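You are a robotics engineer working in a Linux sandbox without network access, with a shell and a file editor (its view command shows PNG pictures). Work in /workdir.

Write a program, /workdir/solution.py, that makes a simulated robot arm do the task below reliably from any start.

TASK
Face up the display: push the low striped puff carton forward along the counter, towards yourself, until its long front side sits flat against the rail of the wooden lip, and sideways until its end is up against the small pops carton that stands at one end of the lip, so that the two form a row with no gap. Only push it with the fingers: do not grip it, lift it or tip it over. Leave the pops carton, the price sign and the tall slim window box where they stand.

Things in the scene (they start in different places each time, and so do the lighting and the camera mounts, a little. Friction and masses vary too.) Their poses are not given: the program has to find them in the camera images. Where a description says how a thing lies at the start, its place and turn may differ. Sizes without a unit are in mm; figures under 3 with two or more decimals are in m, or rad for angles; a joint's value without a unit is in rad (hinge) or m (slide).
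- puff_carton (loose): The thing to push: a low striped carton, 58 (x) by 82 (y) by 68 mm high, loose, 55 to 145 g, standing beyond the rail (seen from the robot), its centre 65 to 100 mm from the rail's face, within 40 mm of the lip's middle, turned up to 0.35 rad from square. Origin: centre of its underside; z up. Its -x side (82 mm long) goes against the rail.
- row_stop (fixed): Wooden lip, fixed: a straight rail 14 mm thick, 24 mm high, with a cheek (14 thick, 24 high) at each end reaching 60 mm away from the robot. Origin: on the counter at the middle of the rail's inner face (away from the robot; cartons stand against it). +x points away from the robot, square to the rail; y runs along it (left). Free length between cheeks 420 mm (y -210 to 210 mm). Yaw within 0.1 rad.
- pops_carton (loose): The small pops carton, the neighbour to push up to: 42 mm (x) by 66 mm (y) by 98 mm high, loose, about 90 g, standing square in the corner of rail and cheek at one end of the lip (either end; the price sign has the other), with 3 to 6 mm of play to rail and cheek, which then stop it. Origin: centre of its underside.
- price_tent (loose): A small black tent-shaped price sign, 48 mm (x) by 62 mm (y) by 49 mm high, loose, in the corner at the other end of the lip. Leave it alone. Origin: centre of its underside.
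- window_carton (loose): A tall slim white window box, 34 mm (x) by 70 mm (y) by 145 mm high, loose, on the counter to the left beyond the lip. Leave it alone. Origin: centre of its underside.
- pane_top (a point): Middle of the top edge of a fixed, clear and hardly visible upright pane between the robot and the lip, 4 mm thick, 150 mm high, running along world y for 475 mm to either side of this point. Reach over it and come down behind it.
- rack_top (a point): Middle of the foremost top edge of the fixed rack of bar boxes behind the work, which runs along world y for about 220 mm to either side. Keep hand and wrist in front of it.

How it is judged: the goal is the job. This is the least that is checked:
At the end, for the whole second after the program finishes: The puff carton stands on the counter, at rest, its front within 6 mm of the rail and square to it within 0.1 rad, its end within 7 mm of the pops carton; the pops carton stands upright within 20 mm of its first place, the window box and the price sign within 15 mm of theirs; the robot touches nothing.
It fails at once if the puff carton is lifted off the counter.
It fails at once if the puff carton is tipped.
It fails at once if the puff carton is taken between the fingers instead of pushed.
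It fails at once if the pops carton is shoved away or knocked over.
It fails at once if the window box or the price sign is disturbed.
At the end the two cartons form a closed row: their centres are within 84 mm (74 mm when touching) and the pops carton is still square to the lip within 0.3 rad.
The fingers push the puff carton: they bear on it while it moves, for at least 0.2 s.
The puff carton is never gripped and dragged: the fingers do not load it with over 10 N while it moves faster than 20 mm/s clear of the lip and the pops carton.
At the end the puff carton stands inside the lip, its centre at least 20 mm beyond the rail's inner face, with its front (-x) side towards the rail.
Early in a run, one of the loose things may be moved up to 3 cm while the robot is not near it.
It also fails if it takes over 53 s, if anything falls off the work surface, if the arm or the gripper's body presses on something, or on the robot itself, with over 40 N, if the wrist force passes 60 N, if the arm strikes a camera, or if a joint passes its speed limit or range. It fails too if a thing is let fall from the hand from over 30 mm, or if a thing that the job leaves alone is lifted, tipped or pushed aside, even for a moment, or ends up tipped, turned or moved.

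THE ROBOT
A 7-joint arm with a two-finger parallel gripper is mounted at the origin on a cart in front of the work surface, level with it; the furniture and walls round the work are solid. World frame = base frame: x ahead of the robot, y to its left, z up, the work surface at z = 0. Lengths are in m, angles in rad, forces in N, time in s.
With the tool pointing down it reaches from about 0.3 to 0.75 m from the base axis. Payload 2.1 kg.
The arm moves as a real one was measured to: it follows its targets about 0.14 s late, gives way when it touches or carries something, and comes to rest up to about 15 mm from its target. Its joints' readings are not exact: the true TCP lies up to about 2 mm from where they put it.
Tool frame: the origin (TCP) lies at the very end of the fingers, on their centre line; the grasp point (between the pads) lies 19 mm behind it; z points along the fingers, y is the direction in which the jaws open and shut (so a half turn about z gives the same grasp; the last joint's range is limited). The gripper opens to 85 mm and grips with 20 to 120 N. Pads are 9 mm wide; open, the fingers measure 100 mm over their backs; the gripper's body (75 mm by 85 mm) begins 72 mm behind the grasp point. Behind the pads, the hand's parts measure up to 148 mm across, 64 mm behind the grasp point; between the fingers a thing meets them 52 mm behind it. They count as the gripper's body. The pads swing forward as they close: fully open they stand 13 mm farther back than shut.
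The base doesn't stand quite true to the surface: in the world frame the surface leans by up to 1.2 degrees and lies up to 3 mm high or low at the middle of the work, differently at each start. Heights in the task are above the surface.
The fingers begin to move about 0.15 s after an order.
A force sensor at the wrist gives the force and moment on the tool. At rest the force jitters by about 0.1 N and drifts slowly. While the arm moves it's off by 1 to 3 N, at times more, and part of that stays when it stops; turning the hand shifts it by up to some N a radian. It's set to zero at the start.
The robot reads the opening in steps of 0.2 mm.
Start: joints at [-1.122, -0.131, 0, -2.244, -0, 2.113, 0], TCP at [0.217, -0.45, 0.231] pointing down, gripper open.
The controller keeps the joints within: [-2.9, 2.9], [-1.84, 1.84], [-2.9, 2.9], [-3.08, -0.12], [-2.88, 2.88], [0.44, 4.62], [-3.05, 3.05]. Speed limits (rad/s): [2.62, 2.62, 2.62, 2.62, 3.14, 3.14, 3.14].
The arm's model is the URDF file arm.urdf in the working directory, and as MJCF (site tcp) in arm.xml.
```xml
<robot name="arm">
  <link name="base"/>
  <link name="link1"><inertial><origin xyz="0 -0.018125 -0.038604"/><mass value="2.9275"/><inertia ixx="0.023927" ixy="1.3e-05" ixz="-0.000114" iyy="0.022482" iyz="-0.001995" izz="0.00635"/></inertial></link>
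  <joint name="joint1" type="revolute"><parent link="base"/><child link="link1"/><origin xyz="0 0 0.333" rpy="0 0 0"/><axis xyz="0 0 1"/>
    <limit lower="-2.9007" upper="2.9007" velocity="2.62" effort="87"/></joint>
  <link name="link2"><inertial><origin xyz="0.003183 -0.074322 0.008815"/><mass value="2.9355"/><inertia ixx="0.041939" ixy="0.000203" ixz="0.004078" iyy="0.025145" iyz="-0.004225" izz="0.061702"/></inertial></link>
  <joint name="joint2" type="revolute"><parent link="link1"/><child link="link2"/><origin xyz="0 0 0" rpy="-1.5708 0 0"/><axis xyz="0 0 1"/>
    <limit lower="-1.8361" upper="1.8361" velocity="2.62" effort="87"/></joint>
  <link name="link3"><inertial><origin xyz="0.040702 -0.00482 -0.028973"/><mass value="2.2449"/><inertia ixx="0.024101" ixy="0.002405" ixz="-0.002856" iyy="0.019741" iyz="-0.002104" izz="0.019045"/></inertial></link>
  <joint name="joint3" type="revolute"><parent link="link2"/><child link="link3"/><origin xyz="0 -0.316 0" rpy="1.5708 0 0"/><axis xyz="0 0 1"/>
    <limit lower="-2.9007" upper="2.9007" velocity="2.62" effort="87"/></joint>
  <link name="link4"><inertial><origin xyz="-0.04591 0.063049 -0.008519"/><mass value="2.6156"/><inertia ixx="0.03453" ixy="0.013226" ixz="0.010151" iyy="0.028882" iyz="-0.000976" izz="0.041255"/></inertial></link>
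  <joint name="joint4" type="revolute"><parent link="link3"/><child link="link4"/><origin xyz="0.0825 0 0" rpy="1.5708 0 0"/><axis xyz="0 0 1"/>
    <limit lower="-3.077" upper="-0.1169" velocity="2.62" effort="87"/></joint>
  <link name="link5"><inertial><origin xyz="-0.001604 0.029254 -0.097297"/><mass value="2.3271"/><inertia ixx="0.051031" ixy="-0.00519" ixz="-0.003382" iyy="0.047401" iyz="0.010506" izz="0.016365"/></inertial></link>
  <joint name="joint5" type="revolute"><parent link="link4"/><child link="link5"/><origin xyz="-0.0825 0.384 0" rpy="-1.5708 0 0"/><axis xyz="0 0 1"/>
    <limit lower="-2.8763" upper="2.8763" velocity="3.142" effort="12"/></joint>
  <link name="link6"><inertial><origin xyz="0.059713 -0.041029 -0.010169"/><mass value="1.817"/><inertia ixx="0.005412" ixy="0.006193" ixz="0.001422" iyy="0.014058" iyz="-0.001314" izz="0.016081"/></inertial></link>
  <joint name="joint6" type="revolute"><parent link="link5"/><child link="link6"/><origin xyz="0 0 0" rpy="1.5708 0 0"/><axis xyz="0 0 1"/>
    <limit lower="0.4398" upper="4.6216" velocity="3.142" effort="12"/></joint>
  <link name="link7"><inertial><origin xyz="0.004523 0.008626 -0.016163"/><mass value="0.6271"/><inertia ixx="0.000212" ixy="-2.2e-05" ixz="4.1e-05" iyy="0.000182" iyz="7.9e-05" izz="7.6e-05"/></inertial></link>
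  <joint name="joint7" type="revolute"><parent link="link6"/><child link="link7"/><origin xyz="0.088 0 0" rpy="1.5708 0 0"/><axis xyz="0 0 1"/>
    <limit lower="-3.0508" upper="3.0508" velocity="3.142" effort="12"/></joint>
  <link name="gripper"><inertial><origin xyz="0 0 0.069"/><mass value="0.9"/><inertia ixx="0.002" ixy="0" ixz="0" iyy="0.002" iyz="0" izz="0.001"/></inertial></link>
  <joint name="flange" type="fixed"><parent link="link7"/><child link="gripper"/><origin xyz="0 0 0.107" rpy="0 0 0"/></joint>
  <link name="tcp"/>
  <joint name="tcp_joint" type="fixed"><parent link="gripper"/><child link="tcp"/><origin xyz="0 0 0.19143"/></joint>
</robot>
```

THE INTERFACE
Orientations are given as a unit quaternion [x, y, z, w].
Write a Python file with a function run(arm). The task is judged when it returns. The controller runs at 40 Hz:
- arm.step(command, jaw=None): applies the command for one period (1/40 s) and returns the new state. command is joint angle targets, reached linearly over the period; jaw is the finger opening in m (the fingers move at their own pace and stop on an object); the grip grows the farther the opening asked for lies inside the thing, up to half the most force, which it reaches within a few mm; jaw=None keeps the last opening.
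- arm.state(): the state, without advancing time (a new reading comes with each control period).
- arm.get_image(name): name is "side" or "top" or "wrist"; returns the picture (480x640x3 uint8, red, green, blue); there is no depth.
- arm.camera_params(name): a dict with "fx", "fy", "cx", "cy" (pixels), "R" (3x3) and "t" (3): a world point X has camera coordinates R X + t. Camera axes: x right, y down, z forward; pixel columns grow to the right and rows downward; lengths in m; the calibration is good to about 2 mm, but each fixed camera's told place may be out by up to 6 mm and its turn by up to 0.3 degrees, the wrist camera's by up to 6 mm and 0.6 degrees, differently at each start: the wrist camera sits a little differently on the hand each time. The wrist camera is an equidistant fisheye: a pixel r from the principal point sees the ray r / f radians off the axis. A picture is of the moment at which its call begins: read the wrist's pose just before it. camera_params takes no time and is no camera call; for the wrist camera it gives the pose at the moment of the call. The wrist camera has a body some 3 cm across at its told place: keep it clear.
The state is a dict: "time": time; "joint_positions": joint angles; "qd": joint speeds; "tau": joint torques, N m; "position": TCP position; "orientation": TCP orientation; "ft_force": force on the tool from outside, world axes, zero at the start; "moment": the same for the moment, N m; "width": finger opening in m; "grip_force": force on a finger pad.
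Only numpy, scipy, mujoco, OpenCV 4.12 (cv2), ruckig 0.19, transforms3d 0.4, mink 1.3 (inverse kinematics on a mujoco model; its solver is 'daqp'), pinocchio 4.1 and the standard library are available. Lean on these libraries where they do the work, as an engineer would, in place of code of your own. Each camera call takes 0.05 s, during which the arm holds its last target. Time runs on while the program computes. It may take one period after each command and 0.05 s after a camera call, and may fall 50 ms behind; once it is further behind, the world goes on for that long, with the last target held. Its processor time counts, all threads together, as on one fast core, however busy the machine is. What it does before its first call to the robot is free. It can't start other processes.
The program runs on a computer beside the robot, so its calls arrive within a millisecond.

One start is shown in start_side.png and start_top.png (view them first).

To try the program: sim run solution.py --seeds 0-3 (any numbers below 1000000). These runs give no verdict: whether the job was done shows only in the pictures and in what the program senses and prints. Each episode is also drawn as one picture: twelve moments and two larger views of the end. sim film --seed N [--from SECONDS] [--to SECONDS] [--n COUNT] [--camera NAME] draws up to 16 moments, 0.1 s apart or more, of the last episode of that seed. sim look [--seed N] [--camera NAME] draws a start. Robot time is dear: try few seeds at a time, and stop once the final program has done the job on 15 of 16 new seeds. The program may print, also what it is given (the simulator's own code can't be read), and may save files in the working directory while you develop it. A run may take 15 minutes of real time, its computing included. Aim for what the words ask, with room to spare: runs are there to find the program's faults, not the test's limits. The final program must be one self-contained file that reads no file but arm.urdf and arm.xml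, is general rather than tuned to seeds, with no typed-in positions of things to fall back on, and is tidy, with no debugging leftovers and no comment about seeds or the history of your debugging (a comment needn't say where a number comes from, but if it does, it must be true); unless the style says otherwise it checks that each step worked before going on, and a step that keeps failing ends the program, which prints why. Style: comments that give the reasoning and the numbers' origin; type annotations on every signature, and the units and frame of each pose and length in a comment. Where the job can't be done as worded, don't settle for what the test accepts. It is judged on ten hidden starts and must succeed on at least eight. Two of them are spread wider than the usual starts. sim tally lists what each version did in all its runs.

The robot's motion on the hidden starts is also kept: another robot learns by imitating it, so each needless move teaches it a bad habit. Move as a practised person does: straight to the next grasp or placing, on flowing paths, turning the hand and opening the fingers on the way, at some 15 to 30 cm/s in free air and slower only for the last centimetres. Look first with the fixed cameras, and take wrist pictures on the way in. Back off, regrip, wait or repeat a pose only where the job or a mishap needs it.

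View /workdir/start_side.png

View /workdir/start_top.png

```bash
cd /workdir; ls -la; cat arm.xml; sim --help; nproc
```

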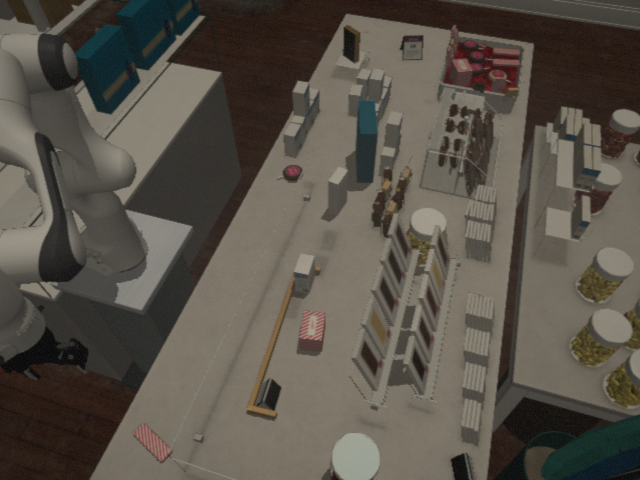

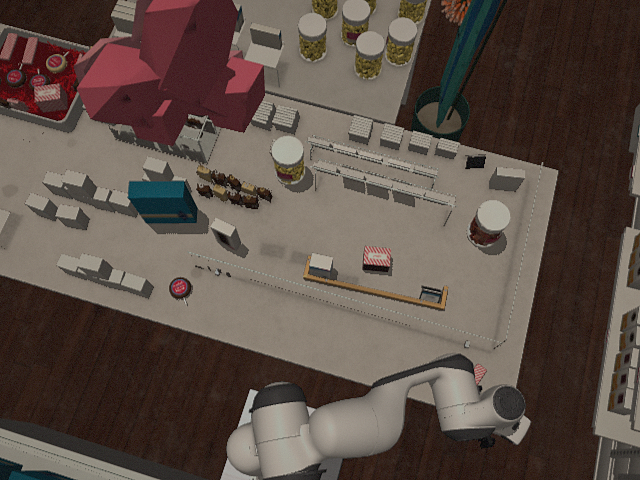

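```text
total 1016
drwxr-xr-x  3 agent agent   4096 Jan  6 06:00 .
drwxr-xr-x 23 root  root    4096 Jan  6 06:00 ..
-rw-r--r--  1 agent agent   3549 Jan  1  1970 arm.urdf
-rw-r--r--  1 agent agent   2516 Jan  1  1970 arm.xml
drwxr-xr-x  2 agent agent   4096 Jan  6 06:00 pics
-rw-r--r--  1 agent agent 457011 Jan  1  1970 start_side.png
-rw-r--r--  1 agent agent 557304 Jan  1  1970 start_top.png
<mujoco model="arm">
  <compiler angle="radian" eulerseq="XYZ"/>
  <worldbody>
    <body name="link1" pos="0 0 0.333" euler="0 0 0">
      <joint name="joint1" axis="0 0 1" range="-2.9007 2.9007" armature="0.22"/>
      <inertial pos="0 -0.018125 -0.038604" mass="2.9275" fullinertia="0.023927 0.022482 0.00635 1.3e-05 -0.000114 -0.001995"/>
      <body name="link2" pos="0 0 0" euler="-1.5708 0 0">
        <joint name="joint2" axis="0 0 1" range="-1.8361 1.8361" armature="0.194"/>
        <inertial pos="0.003183 -0.074322 0.008815" mass="2.9355" fullinertia="0.041939 0.025145 0.061702 0.000203 0.004078 -0.004225"/>
        <body name="link3" pos="0 -0.316 0" euler="1.5708 0 0">
          <joint name="joint3" axis="0 0 1" range="-2.9007 2.9007" armature="0.172"/>
          <inertial pos="0.040702 -0.00482 -0.028973" mass="2.2449" fullinertia="0.024101 0.019741 0.019045 0.002405 -0.002856 -0.002104"/>
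          <body name="link4" pos="0.0825 0 0" euler="1.5708 0 0">
            <joint name="joint4" axis="0 0 1" range="-3.077 -0.1169" armature="0.162"/>
            <inertial pos="-0.04591 0.063049 -0.008519" mass="2.6156" fullinertia="0.03453 0.028882 0.041255 0.013226 0.010151 -0.000976"/>
            <body name="link5" pos="-0.0825 0.384 0" euler="-1.5708 0 0">
              <joint name="joint5" axis="0 0 1" range="-2.8763 2.8763" armature="0.018"/>
              <inertial pos="-0.001604 0.029254 -0.097297" mass="2.3271" fullinertia="0.051031 0.047401 0.016365 -0.00519 -0.003382 0.010506"/>
              <body name="link6" pos="0 0 0" euler="1.5708 0 0">
                <joint name="joint6" axis="0 0 1" range="0.4398 4.6216" armature="0.047"/>
                <inertial pos="0.059713 -0.041029 -0.010169" mass="1.817" fullinertia="0.005412 0.014058 0.016081 0.006193 0.001422 -0.001314"/>
                <body name="link7" pos="0.088 0 0" euler="1.5708 0 0">
                  <joint name="joint7" axis="0 0 1" range="-3.0508 3.0508" armature="0.038"/>
                  <inertial pos="0.004523 0.008626 -0.016163" mass="0.6271" fullinertia="0.000212 0.000182 7.6e-05 -2.2e-05 4.1e-05 7.9e-05"/>
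                  <body name="gripper" pos="0 0 0.107" euler="0 0 0">
                    <inertial pos="0 0 0.069" mass="0.9" diaginertia="0.002 0.002 0.001"/>
                    <site name="tcp" pos="0 0 0.19143"/>
                  </body>
                </body>
              </body>
            </body>
          </body>
        </body>
      </body>
    </body>
  </worldbody>
</mujoco>usage: sim [-h] {run,look,film,tally} ...

positional arguments:
  {run,look,film,tally}

options:
  -h, --help            show this help message and exit
4
```

```bash
cd /workdir; for c in run look film tally; do sim $c --help; done; sim look --seed 1; sim look --seed 2 --camera wrist; ls pics; python -c "import matplotlib, PIL; print('ok')"; python --version
```

```text
usage: sim run [-h] [--seeds SEEDS] [--film] program

positional arguments:
  program

options:
  -h, --help     show this help message and exit
  --seeds SEEDS
  --film
usage: sim look [-h] [--seed SEED] [--camera CAMERA]

options:
  -h, --help       show this help message and exit
  --seed SEED
  --camera CAMERA
usage: sim film [-h] [--seed SEED] [--from START] [--to STOP] [--n N]
                [--camera CAMERA]

options:
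  -h, --help       show this help message and exit
  --seed SEED
  --from START
  --to STOP
  --n N
  --camera CAMERA
usage: sim tally [-h] [program]

positional arguments:
  program

options:
  -h, --help  show this help message and exit
picture: /workdir/pics/look_1.png
picture: /workdir/pics/look_2.png
look_1.png
look_2.png
Python 3.13.15
Traceback (most recent call last):
  File "<string>", line 1, in <module>
    import matplotlib, PIL; print('ok')
    ^^^^^^^^^^^^^^^^^^^^^^
ModuleNotFoundError: No module named 'matplotlib'
```

View /workdir/pics/look_1.png

View /workdir/pics/look_2.png

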